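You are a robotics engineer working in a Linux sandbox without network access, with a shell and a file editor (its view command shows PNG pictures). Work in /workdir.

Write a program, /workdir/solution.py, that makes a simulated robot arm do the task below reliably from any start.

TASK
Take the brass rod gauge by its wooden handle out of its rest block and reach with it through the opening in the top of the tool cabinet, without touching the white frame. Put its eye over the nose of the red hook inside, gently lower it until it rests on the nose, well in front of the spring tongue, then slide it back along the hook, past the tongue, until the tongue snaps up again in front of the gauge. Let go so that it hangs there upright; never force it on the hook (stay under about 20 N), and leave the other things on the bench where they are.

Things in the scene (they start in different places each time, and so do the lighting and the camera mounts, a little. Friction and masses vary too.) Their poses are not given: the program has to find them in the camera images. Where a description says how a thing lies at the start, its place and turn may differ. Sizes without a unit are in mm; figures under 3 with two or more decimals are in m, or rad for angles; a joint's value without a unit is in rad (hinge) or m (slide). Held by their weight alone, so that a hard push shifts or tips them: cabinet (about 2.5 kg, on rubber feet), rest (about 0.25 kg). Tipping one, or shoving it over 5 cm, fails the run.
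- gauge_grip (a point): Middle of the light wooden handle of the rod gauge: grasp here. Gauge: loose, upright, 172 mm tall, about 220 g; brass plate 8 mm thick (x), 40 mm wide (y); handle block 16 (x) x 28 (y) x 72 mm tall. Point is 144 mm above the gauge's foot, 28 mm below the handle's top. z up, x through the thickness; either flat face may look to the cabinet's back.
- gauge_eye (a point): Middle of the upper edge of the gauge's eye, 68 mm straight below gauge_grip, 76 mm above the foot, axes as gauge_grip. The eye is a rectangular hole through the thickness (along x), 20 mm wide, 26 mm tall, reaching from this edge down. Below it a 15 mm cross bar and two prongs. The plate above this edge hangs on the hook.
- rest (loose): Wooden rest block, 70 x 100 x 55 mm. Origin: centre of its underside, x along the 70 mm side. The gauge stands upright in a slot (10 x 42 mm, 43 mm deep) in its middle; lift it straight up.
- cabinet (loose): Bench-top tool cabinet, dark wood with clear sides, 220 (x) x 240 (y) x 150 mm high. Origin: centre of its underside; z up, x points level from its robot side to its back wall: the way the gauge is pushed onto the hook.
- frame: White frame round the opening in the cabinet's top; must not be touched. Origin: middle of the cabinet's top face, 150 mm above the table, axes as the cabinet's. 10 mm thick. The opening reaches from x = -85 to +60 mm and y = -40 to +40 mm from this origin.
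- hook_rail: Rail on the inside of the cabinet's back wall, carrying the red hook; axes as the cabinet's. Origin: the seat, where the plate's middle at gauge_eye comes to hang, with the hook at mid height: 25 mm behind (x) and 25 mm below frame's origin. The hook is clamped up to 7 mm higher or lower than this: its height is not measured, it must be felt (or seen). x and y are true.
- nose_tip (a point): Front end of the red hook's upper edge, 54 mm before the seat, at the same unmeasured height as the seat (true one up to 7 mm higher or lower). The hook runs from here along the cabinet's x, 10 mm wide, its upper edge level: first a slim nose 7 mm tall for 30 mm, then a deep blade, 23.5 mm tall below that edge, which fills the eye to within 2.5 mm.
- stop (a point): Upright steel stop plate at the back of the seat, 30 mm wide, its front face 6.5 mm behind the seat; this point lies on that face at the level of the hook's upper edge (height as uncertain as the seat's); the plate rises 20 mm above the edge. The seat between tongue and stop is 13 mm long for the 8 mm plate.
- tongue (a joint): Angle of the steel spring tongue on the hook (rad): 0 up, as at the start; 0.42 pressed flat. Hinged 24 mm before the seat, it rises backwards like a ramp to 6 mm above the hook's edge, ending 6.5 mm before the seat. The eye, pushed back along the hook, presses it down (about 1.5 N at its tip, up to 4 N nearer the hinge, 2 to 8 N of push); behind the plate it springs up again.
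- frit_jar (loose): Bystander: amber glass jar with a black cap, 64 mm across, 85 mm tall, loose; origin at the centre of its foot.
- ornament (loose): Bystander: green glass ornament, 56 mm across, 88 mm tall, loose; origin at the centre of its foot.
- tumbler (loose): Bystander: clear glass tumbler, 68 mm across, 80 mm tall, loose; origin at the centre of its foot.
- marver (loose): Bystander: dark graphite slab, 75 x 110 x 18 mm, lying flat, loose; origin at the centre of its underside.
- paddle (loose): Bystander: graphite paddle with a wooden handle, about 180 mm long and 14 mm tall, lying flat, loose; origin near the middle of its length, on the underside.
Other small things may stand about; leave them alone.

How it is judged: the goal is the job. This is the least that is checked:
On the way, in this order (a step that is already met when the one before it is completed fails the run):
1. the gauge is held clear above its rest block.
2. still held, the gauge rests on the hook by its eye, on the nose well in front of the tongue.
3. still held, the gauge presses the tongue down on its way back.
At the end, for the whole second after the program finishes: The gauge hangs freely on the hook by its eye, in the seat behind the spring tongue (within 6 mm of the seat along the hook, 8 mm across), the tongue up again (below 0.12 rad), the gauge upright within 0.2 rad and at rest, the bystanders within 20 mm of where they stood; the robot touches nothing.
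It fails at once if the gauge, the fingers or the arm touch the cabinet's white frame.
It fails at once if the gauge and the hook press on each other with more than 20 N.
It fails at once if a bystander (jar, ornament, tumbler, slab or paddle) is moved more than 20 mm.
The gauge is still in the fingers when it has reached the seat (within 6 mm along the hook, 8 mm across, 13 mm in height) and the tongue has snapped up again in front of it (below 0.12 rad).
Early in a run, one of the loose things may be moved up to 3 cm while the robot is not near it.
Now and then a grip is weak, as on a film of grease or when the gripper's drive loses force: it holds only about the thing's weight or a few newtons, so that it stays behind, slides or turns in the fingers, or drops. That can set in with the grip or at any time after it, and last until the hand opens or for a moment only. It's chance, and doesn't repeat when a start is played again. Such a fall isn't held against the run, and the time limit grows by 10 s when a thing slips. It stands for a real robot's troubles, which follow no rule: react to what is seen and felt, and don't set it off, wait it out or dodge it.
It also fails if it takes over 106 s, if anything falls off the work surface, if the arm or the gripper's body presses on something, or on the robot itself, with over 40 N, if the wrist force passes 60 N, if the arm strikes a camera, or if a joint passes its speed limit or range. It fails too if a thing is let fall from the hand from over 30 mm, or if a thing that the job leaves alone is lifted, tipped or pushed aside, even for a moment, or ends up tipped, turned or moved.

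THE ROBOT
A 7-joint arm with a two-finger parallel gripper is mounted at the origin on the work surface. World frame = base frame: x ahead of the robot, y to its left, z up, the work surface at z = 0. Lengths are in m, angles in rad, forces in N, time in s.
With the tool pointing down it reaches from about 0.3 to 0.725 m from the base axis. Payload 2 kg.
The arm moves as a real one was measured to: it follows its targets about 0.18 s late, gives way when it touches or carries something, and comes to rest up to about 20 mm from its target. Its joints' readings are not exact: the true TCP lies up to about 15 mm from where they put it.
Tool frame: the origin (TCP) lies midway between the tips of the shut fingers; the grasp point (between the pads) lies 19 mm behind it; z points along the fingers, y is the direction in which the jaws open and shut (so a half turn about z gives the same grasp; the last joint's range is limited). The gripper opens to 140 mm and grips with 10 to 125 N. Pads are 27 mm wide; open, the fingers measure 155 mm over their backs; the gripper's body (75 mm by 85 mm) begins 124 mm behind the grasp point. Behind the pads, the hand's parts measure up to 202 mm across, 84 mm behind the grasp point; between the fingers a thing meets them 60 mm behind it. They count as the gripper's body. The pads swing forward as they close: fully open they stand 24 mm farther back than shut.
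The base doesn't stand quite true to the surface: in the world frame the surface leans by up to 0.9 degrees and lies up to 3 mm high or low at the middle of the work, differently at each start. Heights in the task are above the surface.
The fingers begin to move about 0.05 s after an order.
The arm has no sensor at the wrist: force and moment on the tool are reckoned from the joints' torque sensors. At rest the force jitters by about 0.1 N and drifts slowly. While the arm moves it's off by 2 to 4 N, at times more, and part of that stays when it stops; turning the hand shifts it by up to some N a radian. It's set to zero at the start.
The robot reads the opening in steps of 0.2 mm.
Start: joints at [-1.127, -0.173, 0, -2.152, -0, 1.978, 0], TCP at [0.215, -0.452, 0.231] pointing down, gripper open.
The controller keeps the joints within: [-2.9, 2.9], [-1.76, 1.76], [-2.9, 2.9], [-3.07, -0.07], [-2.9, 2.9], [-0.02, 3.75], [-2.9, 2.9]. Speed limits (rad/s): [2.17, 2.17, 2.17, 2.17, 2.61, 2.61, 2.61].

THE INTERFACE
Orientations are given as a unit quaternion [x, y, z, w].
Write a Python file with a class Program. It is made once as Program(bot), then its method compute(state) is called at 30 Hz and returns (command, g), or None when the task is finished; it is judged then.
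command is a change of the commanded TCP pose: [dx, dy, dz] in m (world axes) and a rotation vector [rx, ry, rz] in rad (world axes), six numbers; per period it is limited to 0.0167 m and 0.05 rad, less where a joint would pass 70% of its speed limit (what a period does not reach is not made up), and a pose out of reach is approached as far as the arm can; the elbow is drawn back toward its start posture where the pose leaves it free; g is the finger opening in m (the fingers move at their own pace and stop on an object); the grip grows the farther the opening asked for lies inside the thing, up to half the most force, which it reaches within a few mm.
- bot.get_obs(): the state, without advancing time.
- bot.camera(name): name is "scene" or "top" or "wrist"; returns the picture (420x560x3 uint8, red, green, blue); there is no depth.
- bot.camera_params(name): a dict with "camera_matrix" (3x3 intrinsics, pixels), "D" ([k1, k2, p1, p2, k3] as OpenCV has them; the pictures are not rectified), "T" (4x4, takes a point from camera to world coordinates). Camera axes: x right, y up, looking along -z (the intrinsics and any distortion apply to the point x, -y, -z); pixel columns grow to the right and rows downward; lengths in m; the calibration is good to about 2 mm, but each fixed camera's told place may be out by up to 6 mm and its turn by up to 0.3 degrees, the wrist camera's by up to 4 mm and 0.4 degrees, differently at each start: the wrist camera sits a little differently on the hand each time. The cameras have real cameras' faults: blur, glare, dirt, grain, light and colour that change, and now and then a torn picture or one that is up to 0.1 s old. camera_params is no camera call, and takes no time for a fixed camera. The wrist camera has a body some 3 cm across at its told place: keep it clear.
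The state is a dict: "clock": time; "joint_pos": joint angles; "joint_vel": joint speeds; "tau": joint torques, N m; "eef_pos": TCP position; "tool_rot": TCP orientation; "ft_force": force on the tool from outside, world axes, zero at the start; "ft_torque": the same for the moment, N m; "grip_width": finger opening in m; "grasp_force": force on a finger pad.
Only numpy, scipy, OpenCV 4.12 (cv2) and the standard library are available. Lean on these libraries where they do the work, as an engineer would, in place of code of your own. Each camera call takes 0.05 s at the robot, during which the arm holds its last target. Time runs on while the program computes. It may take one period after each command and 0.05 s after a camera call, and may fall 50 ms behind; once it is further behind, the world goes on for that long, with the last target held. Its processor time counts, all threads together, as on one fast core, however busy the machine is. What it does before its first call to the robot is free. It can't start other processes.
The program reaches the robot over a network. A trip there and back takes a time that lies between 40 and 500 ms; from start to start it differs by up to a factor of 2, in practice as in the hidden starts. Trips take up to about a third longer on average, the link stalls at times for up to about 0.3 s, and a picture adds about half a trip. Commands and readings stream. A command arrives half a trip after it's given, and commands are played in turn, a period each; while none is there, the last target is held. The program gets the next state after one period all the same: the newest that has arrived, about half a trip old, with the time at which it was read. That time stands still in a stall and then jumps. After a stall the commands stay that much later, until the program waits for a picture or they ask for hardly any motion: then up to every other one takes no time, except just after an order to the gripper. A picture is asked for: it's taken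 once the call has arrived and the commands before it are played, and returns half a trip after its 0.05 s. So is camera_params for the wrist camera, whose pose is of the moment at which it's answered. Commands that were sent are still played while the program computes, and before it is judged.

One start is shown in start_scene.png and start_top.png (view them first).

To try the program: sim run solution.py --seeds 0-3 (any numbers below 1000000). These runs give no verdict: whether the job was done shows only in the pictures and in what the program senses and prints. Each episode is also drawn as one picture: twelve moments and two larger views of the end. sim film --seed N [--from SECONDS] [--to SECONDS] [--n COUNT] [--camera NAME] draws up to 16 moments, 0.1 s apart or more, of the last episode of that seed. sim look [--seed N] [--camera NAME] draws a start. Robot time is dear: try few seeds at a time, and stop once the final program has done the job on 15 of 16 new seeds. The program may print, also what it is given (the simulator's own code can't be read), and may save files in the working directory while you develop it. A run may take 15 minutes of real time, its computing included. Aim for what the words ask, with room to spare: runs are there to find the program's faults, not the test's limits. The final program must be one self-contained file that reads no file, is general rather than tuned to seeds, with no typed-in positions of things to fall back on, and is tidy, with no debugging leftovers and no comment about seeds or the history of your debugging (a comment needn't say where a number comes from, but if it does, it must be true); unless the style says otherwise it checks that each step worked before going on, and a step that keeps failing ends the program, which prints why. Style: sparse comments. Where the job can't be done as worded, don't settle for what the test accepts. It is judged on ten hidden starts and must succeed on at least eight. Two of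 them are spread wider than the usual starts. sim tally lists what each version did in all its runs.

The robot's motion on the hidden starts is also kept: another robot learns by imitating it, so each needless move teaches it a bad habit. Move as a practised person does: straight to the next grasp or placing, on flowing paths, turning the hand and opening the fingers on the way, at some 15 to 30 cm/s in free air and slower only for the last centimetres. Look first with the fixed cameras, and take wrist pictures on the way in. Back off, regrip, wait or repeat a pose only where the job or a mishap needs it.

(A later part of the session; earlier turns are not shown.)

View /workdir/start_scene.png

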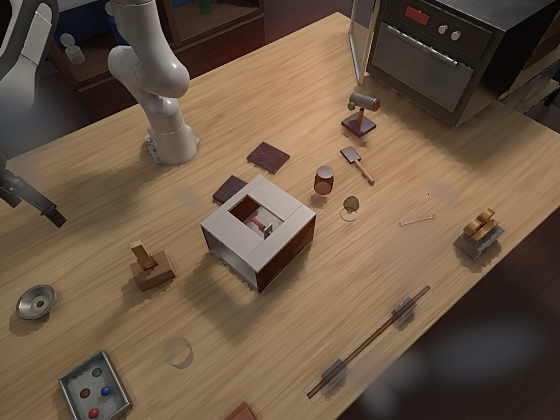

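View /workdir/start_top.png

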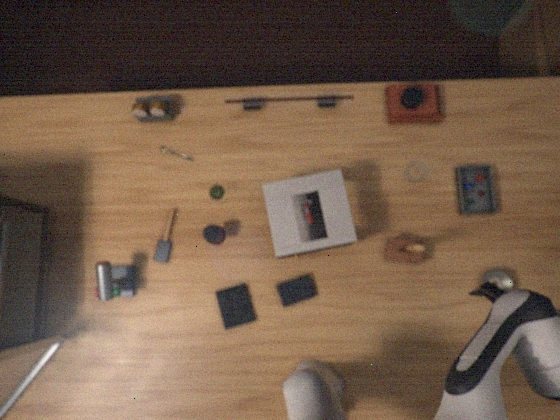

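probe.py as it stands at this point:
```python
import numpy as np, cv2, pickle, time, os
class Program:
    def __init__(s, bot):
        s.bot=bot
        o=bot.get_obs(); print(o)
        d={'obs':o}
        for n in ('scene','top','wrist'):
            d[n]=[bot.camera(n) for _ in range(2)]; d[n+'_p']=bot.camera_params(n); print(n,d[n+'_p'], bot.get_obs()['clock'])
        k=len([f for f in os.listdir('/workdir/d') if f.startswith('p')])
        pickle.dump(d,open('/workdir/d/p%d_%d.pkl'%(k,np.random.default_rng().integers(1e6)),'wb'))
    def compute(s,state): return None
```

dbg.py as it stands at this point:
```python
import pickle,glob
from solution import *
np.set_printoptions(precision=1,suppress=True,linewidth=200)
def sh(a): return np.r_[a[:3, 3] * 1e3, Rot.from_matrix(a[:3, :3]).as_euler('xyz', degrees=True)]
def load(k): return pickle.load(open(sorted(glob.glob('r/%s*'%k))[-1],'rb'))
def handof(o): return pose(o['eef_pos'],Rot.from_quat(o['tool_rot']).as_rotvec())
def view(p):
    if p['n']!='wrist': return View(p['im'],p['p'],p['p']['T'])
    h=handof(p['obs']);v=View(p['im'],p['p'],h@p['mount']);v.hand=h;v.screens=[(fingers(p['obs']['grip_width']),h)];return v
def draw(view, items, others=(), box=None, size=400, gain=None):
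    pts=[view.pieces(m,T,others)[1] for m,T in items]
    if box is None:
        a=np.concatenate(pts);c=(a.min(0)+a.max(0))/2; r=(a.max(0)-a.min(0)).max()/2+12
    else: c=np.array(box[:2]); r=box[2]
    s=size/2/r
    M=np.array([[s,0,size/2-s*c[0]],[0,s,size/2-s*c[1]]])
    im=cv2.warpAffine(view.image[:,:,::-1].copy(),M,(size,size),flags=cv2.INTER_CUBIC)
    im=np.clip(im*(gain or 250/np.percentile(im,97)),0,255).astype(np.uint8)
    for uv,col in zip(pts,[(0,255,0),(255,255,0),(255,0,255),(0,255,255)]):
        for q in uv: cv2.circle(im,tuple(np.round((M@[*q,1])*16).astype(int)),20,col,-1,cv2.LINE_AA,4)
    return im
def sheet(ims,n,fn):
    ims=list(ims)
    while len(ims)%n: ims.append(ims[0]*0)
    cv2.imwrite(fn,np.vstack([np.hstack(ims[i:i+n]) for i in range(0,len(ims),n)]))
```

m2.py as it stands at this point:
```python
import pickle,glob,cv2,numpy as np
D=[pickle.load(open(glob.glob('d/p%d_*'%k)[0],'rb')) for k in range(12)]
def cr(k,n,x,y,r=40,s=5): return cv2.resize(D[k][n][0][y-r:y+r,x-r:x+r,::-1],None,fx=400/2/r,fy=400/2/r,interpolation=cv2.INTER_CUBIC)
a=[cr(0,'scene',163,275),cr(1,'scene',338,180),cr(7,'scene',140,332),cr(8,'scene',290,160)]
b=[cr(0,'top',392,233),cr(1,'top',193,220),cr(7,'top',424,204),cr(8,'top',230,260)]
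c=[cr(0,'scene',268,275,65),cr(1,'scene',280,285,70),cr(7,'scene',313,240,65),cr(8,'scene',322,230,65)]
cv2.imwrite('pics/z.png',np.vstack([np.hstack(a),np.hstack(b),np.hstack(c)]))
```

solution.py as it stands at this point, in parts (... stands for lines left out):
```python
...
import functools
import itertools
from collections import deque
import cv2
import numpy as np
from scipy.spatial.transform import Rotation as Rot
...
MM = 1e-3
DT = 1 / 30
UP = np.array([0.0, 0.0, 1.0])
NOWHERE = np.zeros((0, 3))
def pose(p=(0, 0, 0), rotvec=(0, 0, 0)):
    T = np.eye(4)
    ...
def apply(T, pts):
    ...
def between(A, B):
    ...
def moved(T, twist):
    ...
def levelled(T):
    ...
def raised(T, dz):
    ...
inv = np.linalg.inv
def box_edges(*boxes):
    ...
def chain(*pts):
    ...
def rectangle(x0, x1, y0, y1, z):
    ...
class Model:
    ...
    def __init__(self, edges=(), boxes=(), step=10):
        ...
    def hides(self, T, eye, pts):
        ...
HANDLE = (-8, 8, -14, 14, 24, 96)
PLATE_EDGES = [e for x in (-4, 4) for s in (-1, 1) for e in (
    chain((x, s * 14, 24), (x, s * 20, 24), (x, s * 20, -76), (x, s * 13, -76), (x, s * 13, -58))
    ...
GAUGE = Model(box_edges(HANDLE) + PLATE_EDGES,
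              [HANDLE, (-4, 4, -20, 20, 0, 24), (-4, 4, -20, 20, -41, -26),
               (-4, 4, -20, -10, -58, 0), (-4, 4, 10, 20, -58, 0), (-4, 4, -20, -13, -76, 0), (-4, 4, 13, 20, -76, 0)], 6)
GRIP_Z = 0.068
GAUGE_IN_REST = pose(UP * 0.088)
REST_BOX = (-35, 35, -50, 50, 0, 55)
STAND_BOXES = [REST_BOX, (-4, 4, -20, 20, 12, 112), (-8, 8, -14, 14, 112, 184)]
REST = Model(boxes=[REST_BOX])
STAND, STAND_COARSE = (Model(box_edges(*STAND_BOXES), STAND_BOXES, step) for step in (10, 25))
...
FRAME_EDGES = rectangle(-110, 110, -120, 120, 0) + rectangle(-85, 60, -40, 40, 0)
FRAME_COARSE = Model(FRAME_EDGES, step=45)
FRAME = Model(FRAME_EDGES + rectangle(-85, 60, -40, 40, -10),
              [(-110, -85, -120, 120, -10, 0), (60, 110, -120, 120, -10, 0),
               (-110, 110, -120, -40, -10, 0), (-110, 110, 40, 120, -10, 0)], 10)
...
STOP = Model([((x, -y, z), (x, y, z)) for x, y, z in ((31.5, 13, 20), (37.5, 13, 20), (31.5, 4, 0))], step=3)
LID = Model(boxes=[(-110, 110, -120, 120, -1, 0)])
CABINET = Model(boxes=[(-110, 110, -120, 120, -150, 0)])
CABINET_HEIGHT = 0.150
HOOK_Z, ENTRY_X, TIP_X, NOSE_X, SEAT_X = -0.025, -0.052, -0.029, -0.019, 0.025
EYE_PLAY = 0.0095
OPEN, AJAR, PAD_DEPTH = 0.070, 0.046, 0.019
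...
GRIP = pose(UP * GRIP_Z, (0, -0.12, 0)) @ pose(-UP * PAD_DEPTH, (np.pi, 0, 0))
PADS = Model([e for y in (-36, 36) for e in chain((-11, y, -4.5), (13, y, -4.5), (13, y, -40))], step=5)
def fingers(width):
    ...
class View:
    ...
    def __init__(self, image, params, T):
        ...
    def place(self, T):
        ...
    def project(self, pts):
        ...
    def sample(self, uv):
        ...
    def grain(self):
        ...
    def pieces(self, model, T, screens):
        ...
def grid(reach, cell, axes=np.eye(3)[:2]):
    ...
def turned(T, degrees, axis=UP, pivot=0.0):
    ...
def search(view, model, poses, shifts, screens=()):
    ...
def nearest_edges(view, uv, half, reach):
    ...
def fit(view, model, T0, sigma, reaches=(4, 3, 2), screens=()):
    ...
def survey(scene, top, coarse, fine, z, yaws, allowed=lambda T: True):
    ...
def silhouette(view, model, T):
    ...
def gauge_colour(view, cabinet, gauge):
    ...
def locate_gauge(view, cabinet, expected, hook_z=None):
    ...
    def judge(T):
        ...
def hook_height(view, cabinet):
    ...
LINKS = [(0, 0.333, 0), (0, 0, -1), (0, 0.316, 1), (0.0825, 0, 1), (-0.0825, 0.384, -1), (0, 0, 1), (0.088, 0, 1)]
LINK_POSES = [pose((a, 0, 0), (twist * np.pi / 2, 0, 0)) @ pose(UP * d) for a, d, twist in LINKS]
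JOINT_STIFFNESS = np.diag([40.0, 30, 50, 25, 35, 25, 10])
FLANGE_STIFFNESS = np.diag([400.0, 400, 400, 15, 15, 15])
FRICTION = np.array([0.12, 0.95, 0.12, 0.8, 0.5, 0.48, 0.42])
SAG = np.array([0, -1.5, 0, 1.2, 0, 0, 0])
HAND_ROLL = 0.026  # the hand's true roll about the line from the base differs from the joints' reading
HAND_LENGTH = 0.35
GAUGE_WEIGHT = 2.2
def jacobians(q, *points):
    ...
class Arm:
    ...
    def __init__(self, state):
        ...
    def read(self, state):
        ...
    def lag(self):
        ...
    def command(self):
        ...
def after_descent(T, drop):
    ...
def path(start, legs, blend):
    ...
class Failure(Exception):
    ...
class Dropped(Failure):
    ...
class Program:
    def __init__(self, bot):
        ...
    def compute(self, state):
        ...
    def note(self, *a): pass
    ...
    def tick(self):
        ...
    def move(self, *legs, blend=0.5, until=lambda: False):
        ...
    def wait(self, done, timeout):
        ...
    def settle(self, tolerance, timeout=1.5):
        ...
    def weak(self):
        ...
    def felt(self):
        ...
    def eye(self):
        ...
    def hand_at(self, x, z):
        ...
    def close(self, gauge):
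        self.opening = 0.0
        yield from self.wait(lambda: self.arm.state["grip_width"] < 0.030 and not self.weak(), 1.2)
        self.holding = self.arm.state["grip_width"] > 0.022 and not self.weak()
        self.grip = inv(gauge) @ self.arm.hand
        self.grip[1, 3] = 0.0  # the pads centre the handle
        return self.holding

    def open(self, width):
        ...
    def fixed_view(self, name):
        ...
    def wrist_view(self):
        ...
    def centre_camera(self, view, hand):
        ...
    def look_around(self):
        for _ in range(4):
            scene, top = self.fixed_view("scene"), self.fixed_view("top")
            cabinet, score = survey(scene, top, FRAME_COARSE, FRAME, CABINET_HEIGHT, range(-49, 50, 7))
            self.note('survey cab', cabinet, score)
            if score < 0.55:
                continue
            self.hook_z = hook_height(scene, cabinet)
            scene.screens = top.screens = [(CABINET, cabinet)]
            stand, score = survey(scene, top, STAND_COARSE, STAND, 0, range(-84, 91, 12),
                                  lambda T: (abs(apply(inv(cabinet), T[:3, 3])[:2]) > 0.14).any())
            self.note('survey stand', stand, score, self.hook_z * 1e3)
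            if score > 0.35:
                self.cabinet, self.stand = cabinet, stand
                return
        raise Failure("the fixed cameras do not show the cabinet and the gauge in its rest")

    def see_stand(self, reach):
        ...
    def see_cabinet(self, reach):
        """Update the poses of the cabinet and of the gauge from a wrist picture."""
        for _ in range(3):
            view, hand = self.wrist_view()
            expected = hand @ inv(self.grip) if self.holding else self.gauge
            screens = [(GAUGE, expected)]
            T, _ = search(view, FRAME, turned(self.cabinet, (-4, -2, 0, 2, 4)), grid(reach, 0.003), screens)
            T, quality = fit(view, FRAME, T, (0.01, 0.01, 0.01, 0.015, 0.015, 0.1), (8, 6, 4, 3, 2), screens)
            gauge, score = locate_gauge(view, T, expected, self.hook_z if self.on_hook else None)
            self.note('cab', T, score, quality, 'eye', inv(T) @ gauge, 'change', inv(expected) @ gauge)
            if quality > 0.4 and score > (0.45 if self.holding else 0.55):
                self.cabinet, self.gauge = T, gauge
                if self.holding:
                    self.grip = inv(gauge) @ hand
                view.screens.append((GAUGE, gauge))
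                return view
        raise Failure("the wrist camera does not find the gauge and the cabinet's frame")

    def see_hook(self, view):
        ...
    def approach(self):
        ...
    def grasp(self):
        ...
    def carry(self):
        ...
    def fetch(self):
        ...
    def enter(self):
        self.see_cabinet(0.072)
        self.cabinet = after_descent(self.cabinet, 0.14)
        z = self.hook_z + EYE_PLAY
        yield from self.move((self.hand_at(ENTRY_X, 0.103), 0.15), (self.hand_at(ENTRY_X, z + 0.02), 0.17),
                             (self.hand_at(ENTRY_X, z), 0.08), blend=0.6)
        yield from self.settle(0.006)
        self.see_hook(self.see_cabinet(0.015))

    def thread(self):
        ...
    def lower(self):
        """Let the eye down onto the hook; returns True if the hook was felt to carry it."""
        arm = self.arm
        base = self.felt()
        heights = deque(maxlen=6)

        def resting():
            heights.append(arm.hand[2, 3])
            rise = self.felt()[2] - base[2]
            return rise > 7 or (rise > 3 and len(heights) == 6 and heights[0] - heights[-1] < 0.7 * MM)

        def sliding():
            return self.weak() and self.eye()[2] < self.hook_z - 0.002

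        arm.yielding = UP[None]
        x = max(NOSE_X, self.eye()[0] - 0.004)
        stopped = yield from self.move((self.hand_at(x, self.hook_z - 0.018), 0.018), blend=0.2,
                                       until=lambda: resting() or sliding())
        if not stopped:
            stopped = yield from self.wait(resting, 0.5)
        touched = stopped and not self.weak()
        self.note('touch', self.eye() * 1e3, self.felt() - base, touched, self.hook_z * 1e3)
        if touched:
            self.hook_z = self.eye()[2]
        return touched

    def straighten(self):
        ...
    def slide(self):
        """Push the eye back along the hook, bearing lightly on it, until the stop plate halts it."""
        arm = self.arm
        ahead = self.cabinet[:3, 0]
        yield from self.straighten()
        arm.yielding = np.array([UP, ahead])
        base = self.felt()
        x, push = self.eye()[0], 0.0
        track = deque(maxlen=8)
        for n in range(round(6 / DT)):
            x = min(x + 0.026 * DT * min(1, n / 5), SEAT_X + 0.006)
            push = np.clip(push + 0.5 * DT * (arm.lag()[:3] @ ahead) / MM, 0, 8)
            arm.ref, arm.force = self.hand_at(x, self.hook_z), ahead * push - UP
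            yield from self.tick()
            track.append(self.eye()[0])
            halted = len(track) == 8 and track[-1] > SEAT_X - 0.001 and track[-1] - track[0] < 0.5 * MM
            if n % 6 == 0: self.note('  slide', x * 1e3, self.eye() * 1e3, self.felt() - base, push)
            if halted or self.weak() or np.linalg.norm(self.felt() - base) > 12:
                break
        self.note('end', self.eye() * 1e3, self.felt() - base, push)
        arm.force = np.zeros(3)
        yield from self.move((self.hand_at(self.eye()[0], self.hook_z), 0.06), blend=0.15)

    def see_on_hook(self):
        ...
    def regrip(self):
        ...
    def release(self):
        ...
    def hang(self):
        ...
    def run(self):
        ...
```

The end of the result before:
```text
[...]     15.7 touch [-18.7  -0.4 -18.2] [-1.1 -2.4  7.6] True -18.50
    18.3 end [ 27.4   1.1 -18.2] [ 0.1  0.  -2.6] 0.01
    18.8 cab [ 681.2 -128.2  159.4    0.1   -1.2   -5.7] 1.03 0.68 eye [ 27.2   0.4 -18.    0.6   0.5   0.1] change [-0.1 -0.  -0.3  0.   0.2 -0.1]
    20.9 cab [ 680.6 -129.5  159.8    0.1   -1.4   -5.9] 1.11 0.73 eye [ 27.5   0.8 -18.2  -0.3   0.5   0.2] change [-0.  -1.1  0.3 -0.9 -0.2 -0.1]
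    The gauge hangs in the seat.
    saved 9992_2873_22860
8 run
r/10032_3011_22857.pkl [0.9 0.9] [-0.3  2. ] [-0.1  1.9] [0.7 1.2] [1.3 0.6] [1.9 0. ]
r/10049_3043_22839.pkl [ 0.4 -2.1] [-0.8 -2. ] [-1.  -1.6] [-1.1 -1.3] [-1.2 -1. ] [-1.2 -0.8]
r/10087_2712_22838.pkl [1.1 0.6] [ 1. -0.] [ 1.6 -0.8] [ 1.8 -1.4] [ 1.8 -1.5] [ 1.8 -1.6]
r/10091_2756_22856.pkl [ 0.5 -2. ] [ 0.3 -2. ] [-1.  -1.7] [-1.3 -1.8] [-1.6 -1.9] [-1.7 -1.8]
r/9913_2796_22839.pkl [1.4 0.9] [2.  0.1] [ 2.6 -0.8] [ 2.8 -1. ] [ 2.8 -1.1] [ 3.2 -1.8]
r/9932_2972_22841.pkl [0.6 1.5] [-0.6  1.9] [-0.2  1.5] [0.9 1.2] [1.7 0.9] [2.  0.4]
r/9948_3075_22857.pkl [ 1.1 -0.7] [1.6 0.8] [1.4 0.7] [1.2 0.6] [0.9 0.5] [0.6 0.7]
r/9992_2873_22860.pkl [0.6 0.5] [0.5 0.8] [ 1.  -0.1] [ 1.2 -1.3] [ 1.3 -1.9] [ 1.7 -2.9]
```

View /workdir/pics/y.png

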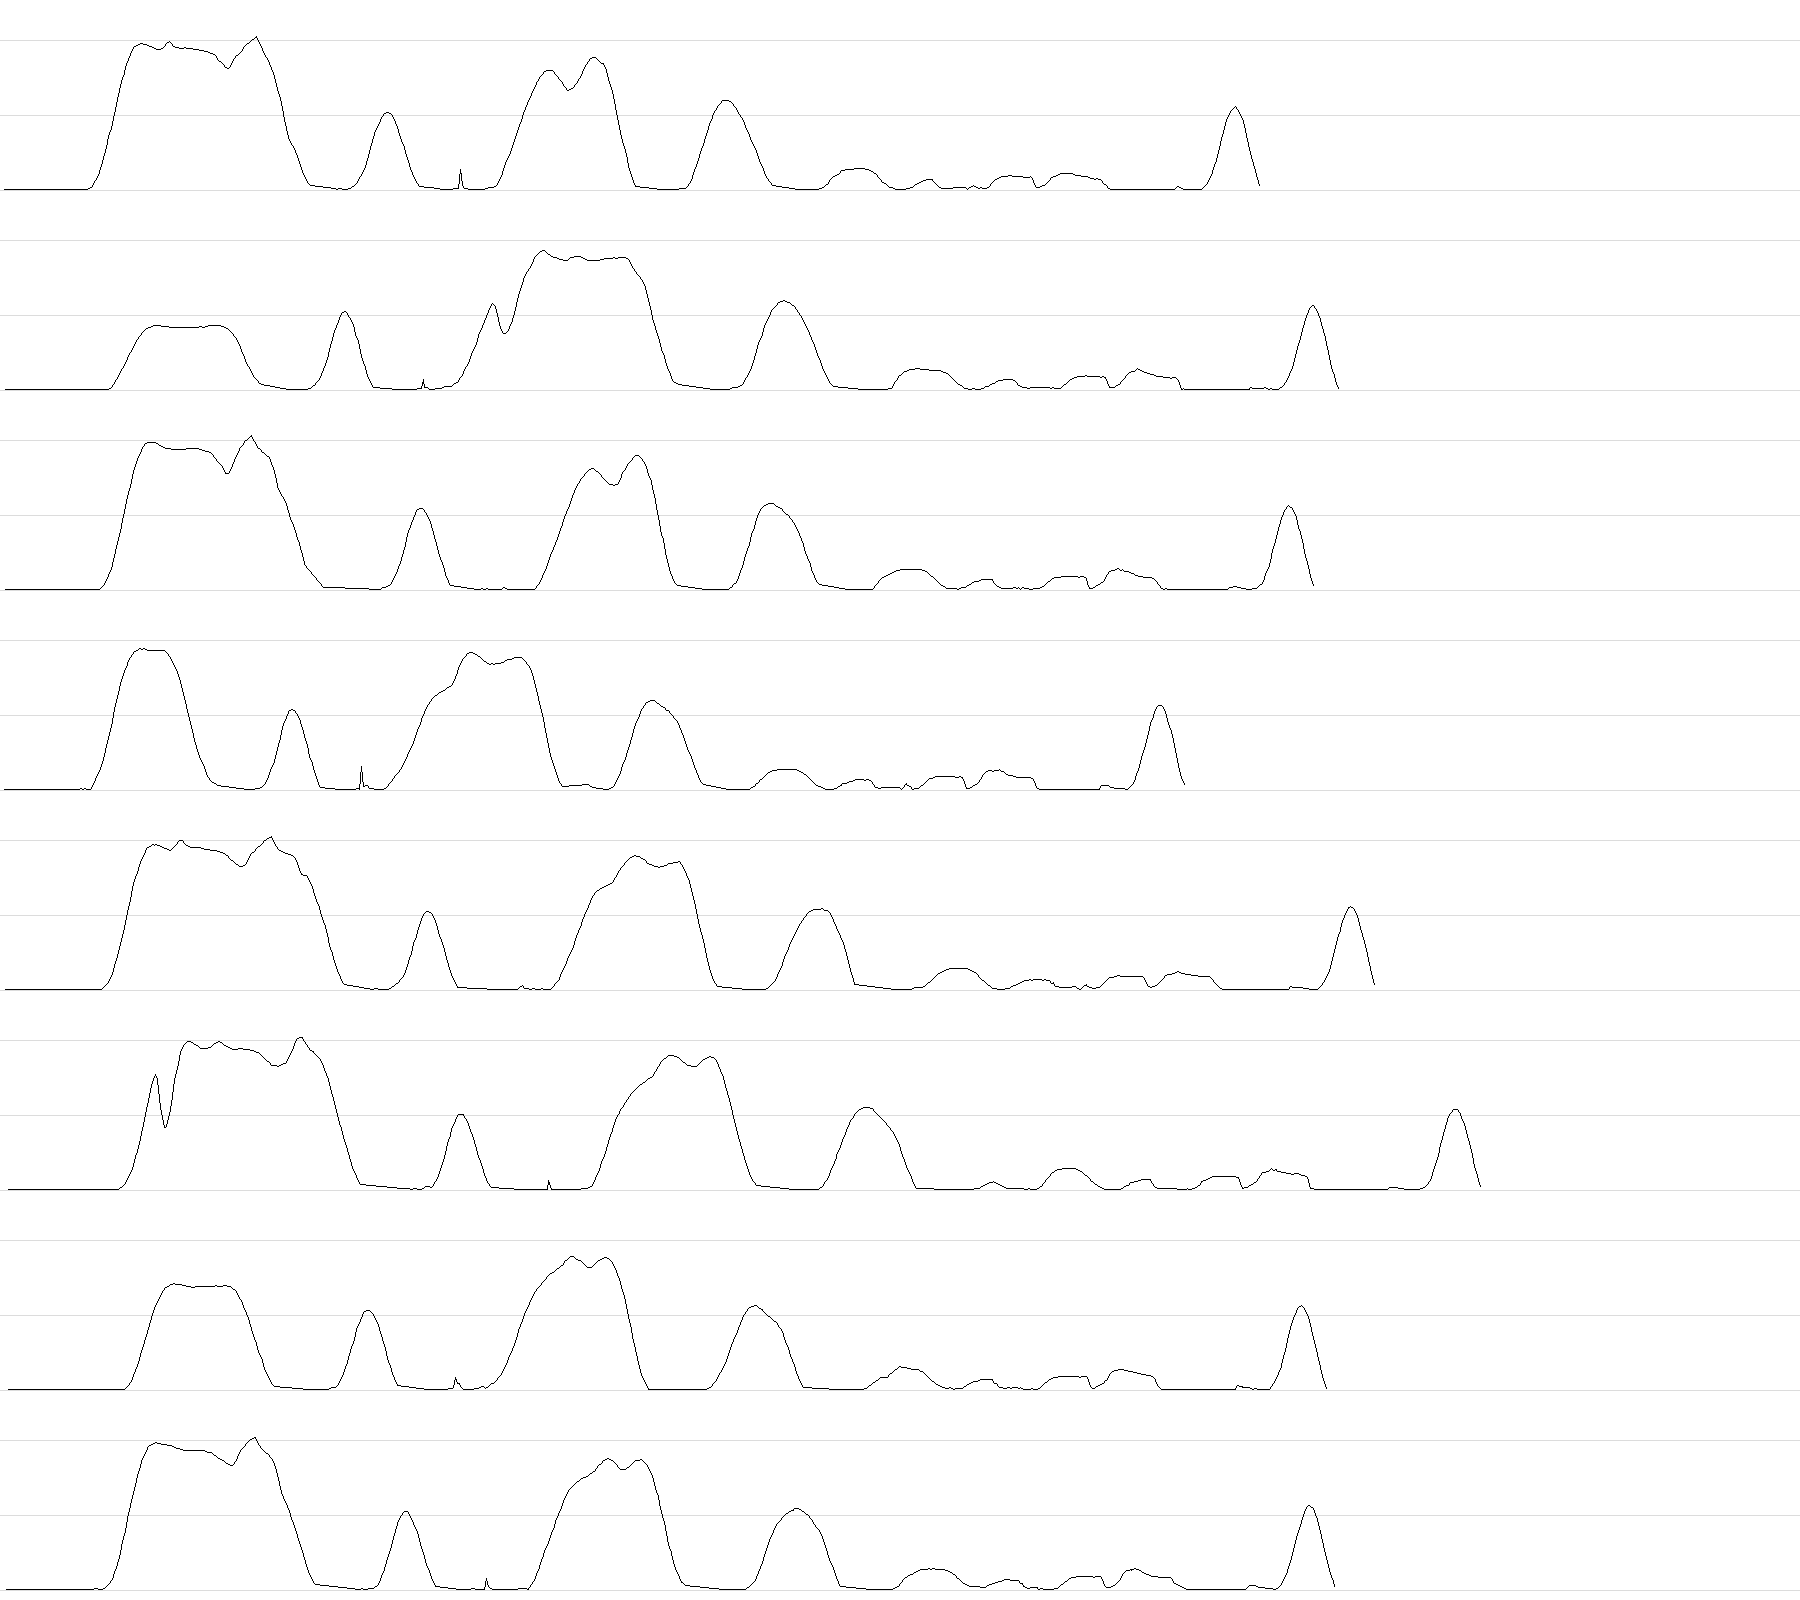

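```bash
cd /workdir; python - <<'E'
s=open('solution.py').read()
def rep(a,b):
    global s
    assert a in s,a
    s=s.replace(a,b)
rep('''        yield from self.wait(lambda: self.arm.state["grip_width"] < 0.030 and not self.weak(), 1.2)
''','''        yield from self.wait(lambda: self.arm.state["grip_width"] < 0.030, 2.0)
        yield from self.wait(lambda: not self.weak(), 0.4)
''')
rep('''        heights = deque(maxlen=6)

        def resting():
            heights.append(arm.hand[2, 3])
            rise = self.felt()[2] - base[2]
            return rise > 7 or (rise > 3 and len(heights) == 6 and heights[0] - heights[-1] < 0.7 * MM)
''','''        top = arm.ref[2, 3]
        recent = deque(maxlen=4)

        def resting():
            recent.append((self.felt()[2] - base[2], -arm.velocity[2]))
            rise, sinking = np.median(recent, axis=0)
            return rise > 8 or (rise > 3 and sinking < 0.004 and arm.ref[2, 3] < top - 0.012)
''')
rep("halted = len(track) == 8 and","halted = n > 24 and")
rep("self.see_cabinet(0.072)","self.see_cabinet(0.081)")
rep("if quality > 0.4 and score","if quality > 0.33 and score")
rep("            if score > 0.35:","            if score > 0.33:")
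open('solution.py','w').write(s)
E
mkdir -p s; cat > probe.py <<'E'
import pickle,time
class Program:
    def __init__(s, bot):
        d={n:(bot.camera(n),bot.camera_params(n)) for n in('scene','top')}
        pickle.dump(d,open('/workdir/s/%d_%d.pkl'%tuple(abs(d['scene'][1]['T'][:2,3])*1e4),'wb'))
    def compute(s,state): return None
E
sim run probe.py --seeds 100-139 | tail -1
cat > t3.py <<'E'
from dbg import *
import solution
ims=[]
for f in sorted(glob.glob('s/*.pkl')):
    d=pickle.load(open(f,'rb'));scene,top=(View(*d[n],d[n][1]['T']) for n in('scene','top'))
    cab,sc=survey(scene,top,FRAME_COARSE,FRAME,.15,range(-49,50,7));hz=hook_height(scene,cab)
    scene.screens=top.screens=[(CABINET,cab)]
    ok=lambda T:(abs(apply(inv(cab),T[:3,3])[:2])>.14).any()
    st,s1=survey(scene,top,STAND_COARSE,STAND,0,range(-84,91,12),ok)
    _,s2=survey(scene,top,STAND_COARSE,STAND,0,range(-84,91,12),lambda T:ok(T) and np.linalg.norm((T-st)[:3,3])>.05)
    print(f,sh(cab)[[0,1,5]],'%.2f %.1f'%(sc,hz*1e3),sh(st)[[0,1,5]],'%.2f %.2f'%(s1,s2),sh(_)[:2])
    ims.append(draw(scene,[(STAND,st)],size=200))
sheet(ims,10,'pics/z.png')
E
OMP_NUM_THREADS=1 python t3.py
```

View /workdir/pics/z.png

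```text
40 run
s/10003_2855.pkl [659.8   2.  -13.8] 0.90 -30.0 [ 553.2 -327.    -7.6] 0.45 0.25 [561.2 404.3]
s/10003_2953.pkl [542.9  -5.2   0. ] 0.90 -26.5 [ 441.4 -371.     4.3] 0.27 0.20 [ 472.5 -148. ]
s/10005_2642.pkl [556.6 -27.9  -5. ] 0.88 -24.5 [452.3 241.9   1.4] 0.47 0.21 [ 299.3 -579. ]
s/10010_2697.pkl [539.1 -24.8   6. ] 0.89 -23.0 [313.5 334.2  16.4] 0.48 0.19 [ 481.9 -173.3]
s/10036_2689.pkl [618.1 -19.6   4.6] 0.90 -22.0 [502.1 230.4 -10.1] 0.55 0.22 [261.1 239.4]
s/10039_3022.pkl [595.8  17.5 -10.2] 0.91 -22.0 [454.8 308.4   1.7] 0.56 0.18 [430.  366.2]
s/10055_3101.pkl [677.5 -93.2  -3.9] 0.92 -23.0 [516.4 237.6 -13.6] 0.51 0.28 [413.6 -16.3]
s/10057_3065.pkl [636.6 -19.6  11.6] 0.88 -33.0 [ 398.5 -193.7   16.8] 0.57 0.25 [373.7  82.4]
s/10072_2645.pkl [644.8 -76.6   2.9] 0.90 -29.0 [416.9 324.3  19.2] 0.45 0.29 [397.8 -34.9]
s/10076_2749.pkl [561.3  90.7  11. ] 0.89 -22.5 [441.3 349.4  19.2] 0.49 0.22 [ 300.2 -602.3]
s/10083_3150.pkl [570.8  21.4  -9.3] 0.82 -30.0 [ 490.  -386.8   13.1] 0.36 0.20 [ 587.6 -539.5]
s/10087_2953.pkl [692.  -26.9   2.3] 0.86 -23.5 [412.  281.2   3.4] 0.57 0.25 [405.2   2.6]
s/10120_2941.pkl [512.1 -87.8  -2.5] 0.89 -22.0 [319.6 415.    9.3] 0.50 0.19 [350.9 568.7]
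s/10121_2917.pkl [639.4 -55.8  12.5] 0.90 -21.5 [439.8 374.9 -16.5] 0.44 0.29 [392.6  44.8]
s/10124_2797.pkl [532.3  25.1  13. ] 0.89 -26.5 [ 405.5 -290.8   -7.5] 0.47 0.18 [505.1 279.7]
s/10127_2962.pkl [684.8  30.6  -2.9] 0.90 -32.0 [ 510.5 -223.4    0.3] 0.39 0.35 [386.3 -60.8]
s/10130_2977.pkl [662.5  23.7   4.3] 0.91 -24.0 [399.7 201.   19.3] 0.47 0.23 [373.8 -78.7]
s/10152_2778.pkl [588.  -13.2   6.8] 0.87 -24.0 [ 344.4 -284.   -13.2] 0.61 0.26 [521.6 361.8]
s/10192_2845.pkl [552.9 -42.4   9.2] 0.90 -30.5 [ 479.4 -389.3  -11.1] 0.44 0.22 [282.3 223.1]
s/10194_3179.pkl [616.3  -2.3  -5.5] 0.90 -23.5 [442.7 195.3  20.1] 0.49 0.19 [ 579.2 -549.3]
s/10197_3042.pkl [632.8  25.   -9.8] 0.83 -30.0 [ 443.7 -230.3    5.1] 0.61 0.19 [ 501.7 -233.3]
s/10212_2813.pkl [612.7 -13.5   3.4] 0.87 -24.0 [381.9 293.8 -18.8] 0.52 0.34 [373.7  62.3]
s/10244_2827.pkl [616.4  43.5 -10.8] 0.91 -28.0 [ 425.7 -322.4    5.3] 0.43 0.20 [515.  283.9]
s/10254_2985.pkl [607.9  55.6   7.9] 0.86 -28.5 [ 531.5 -278.6  -11.6] 0.48 0.20 [ 598.7 -543.9]
s/10261_3016.pkl [673.5 115.6   7.2] 0.88 -25.0 [339.4 388.1  -2.1] 0.57 0.29 [437.3 -53.8]
s/10262_2954.pkl [554.1  57.3  -3.6] 0.89 -20.5 [392.4 382.3 -14. ] 0.55 0.16 [342.5 461.6]
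s/10268_2931.pkl [ 610.2 -132.2   14. ] 0.88 -30.0 [492.1 362.   15. ] 0.54 0.19 [603.4 323.6]
s/10292_2909.pkl [646.4 100.  -13.4] 0.91 -18.5 [372.9 463.    7. ] 0.41 0.33 [417.  -50.5]
s/10357_2894.pkl [639.2 103.6 -12.6] 0.91 -18.0 [ 344.8 -349.5   14.8] 0.47 0.35 [415.6 -70.7]
s/9732_3095.pkl [650.3 105.6   0.2] 0.83 -30.5 [ 444.4 -291.6  -16.2] 0.46 0.24 [423.8  30.9]
s/9742_3184.pkl [638.5  -8.9  -0.7] 0.89 -18.5 [462.1 388.5  -7.5] 0.60 0.24 [498.4 337.9]
s/9822_2911.pkl [612.7  -1.7  10.5] 0.88 -18.0 [439.  274.3   9. ] 0.52 0.24 [422.  -80.8]
s/9843_2940.pkl [622.5 -49.7  -9. ] 0.91 -31.0 [385.8 418.9  -7.8] 0.48 0.27 [389.4 -47.5]
s/9856_2985.pkl [643.3   5.8  -8.4] 0.88 -21.5 [526.3 218.5  15.9] 0.29 0.23 [551.5 390.9]
s/9871_3026.pkl [609.   57.6   3.6] 0.89 -24.0 [392.  339.5 -17.9] 0.45 0.28 [381.4 -37.6]
s/9892_2822.pkl [525.1 -18.   -7.9] 0.87 -25.0 [ 446.  -314.9   -2.3] 0.48 0.22 [355.3 568.9]
s/9895_3041.pkl [609.1   5.1  11.8] 0.89 -26.5 [ 551.7 -272.4   -9.5] 0.37 0.35 [397.5 -49.3]
s/9908_2821.pkl [644.  -16.   -4.3] 0.91 -28.0 [ 476.8 -203.    -2.5] 0.48 0.31 [446.9  60.2]
s/9966_2874.pkl [523.4  51.1  13.6] 0.90 -29.5 [357.8 413.5   0.6] 0.47 0.17 [374.2 -54.4]
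s/9980_2876.pkl [546.1  45.4   2.2] 0.90 -23.5 [ 490.4 -238.6  -11.3] 0.51 0.23 [ 597.5 -545. ]
```

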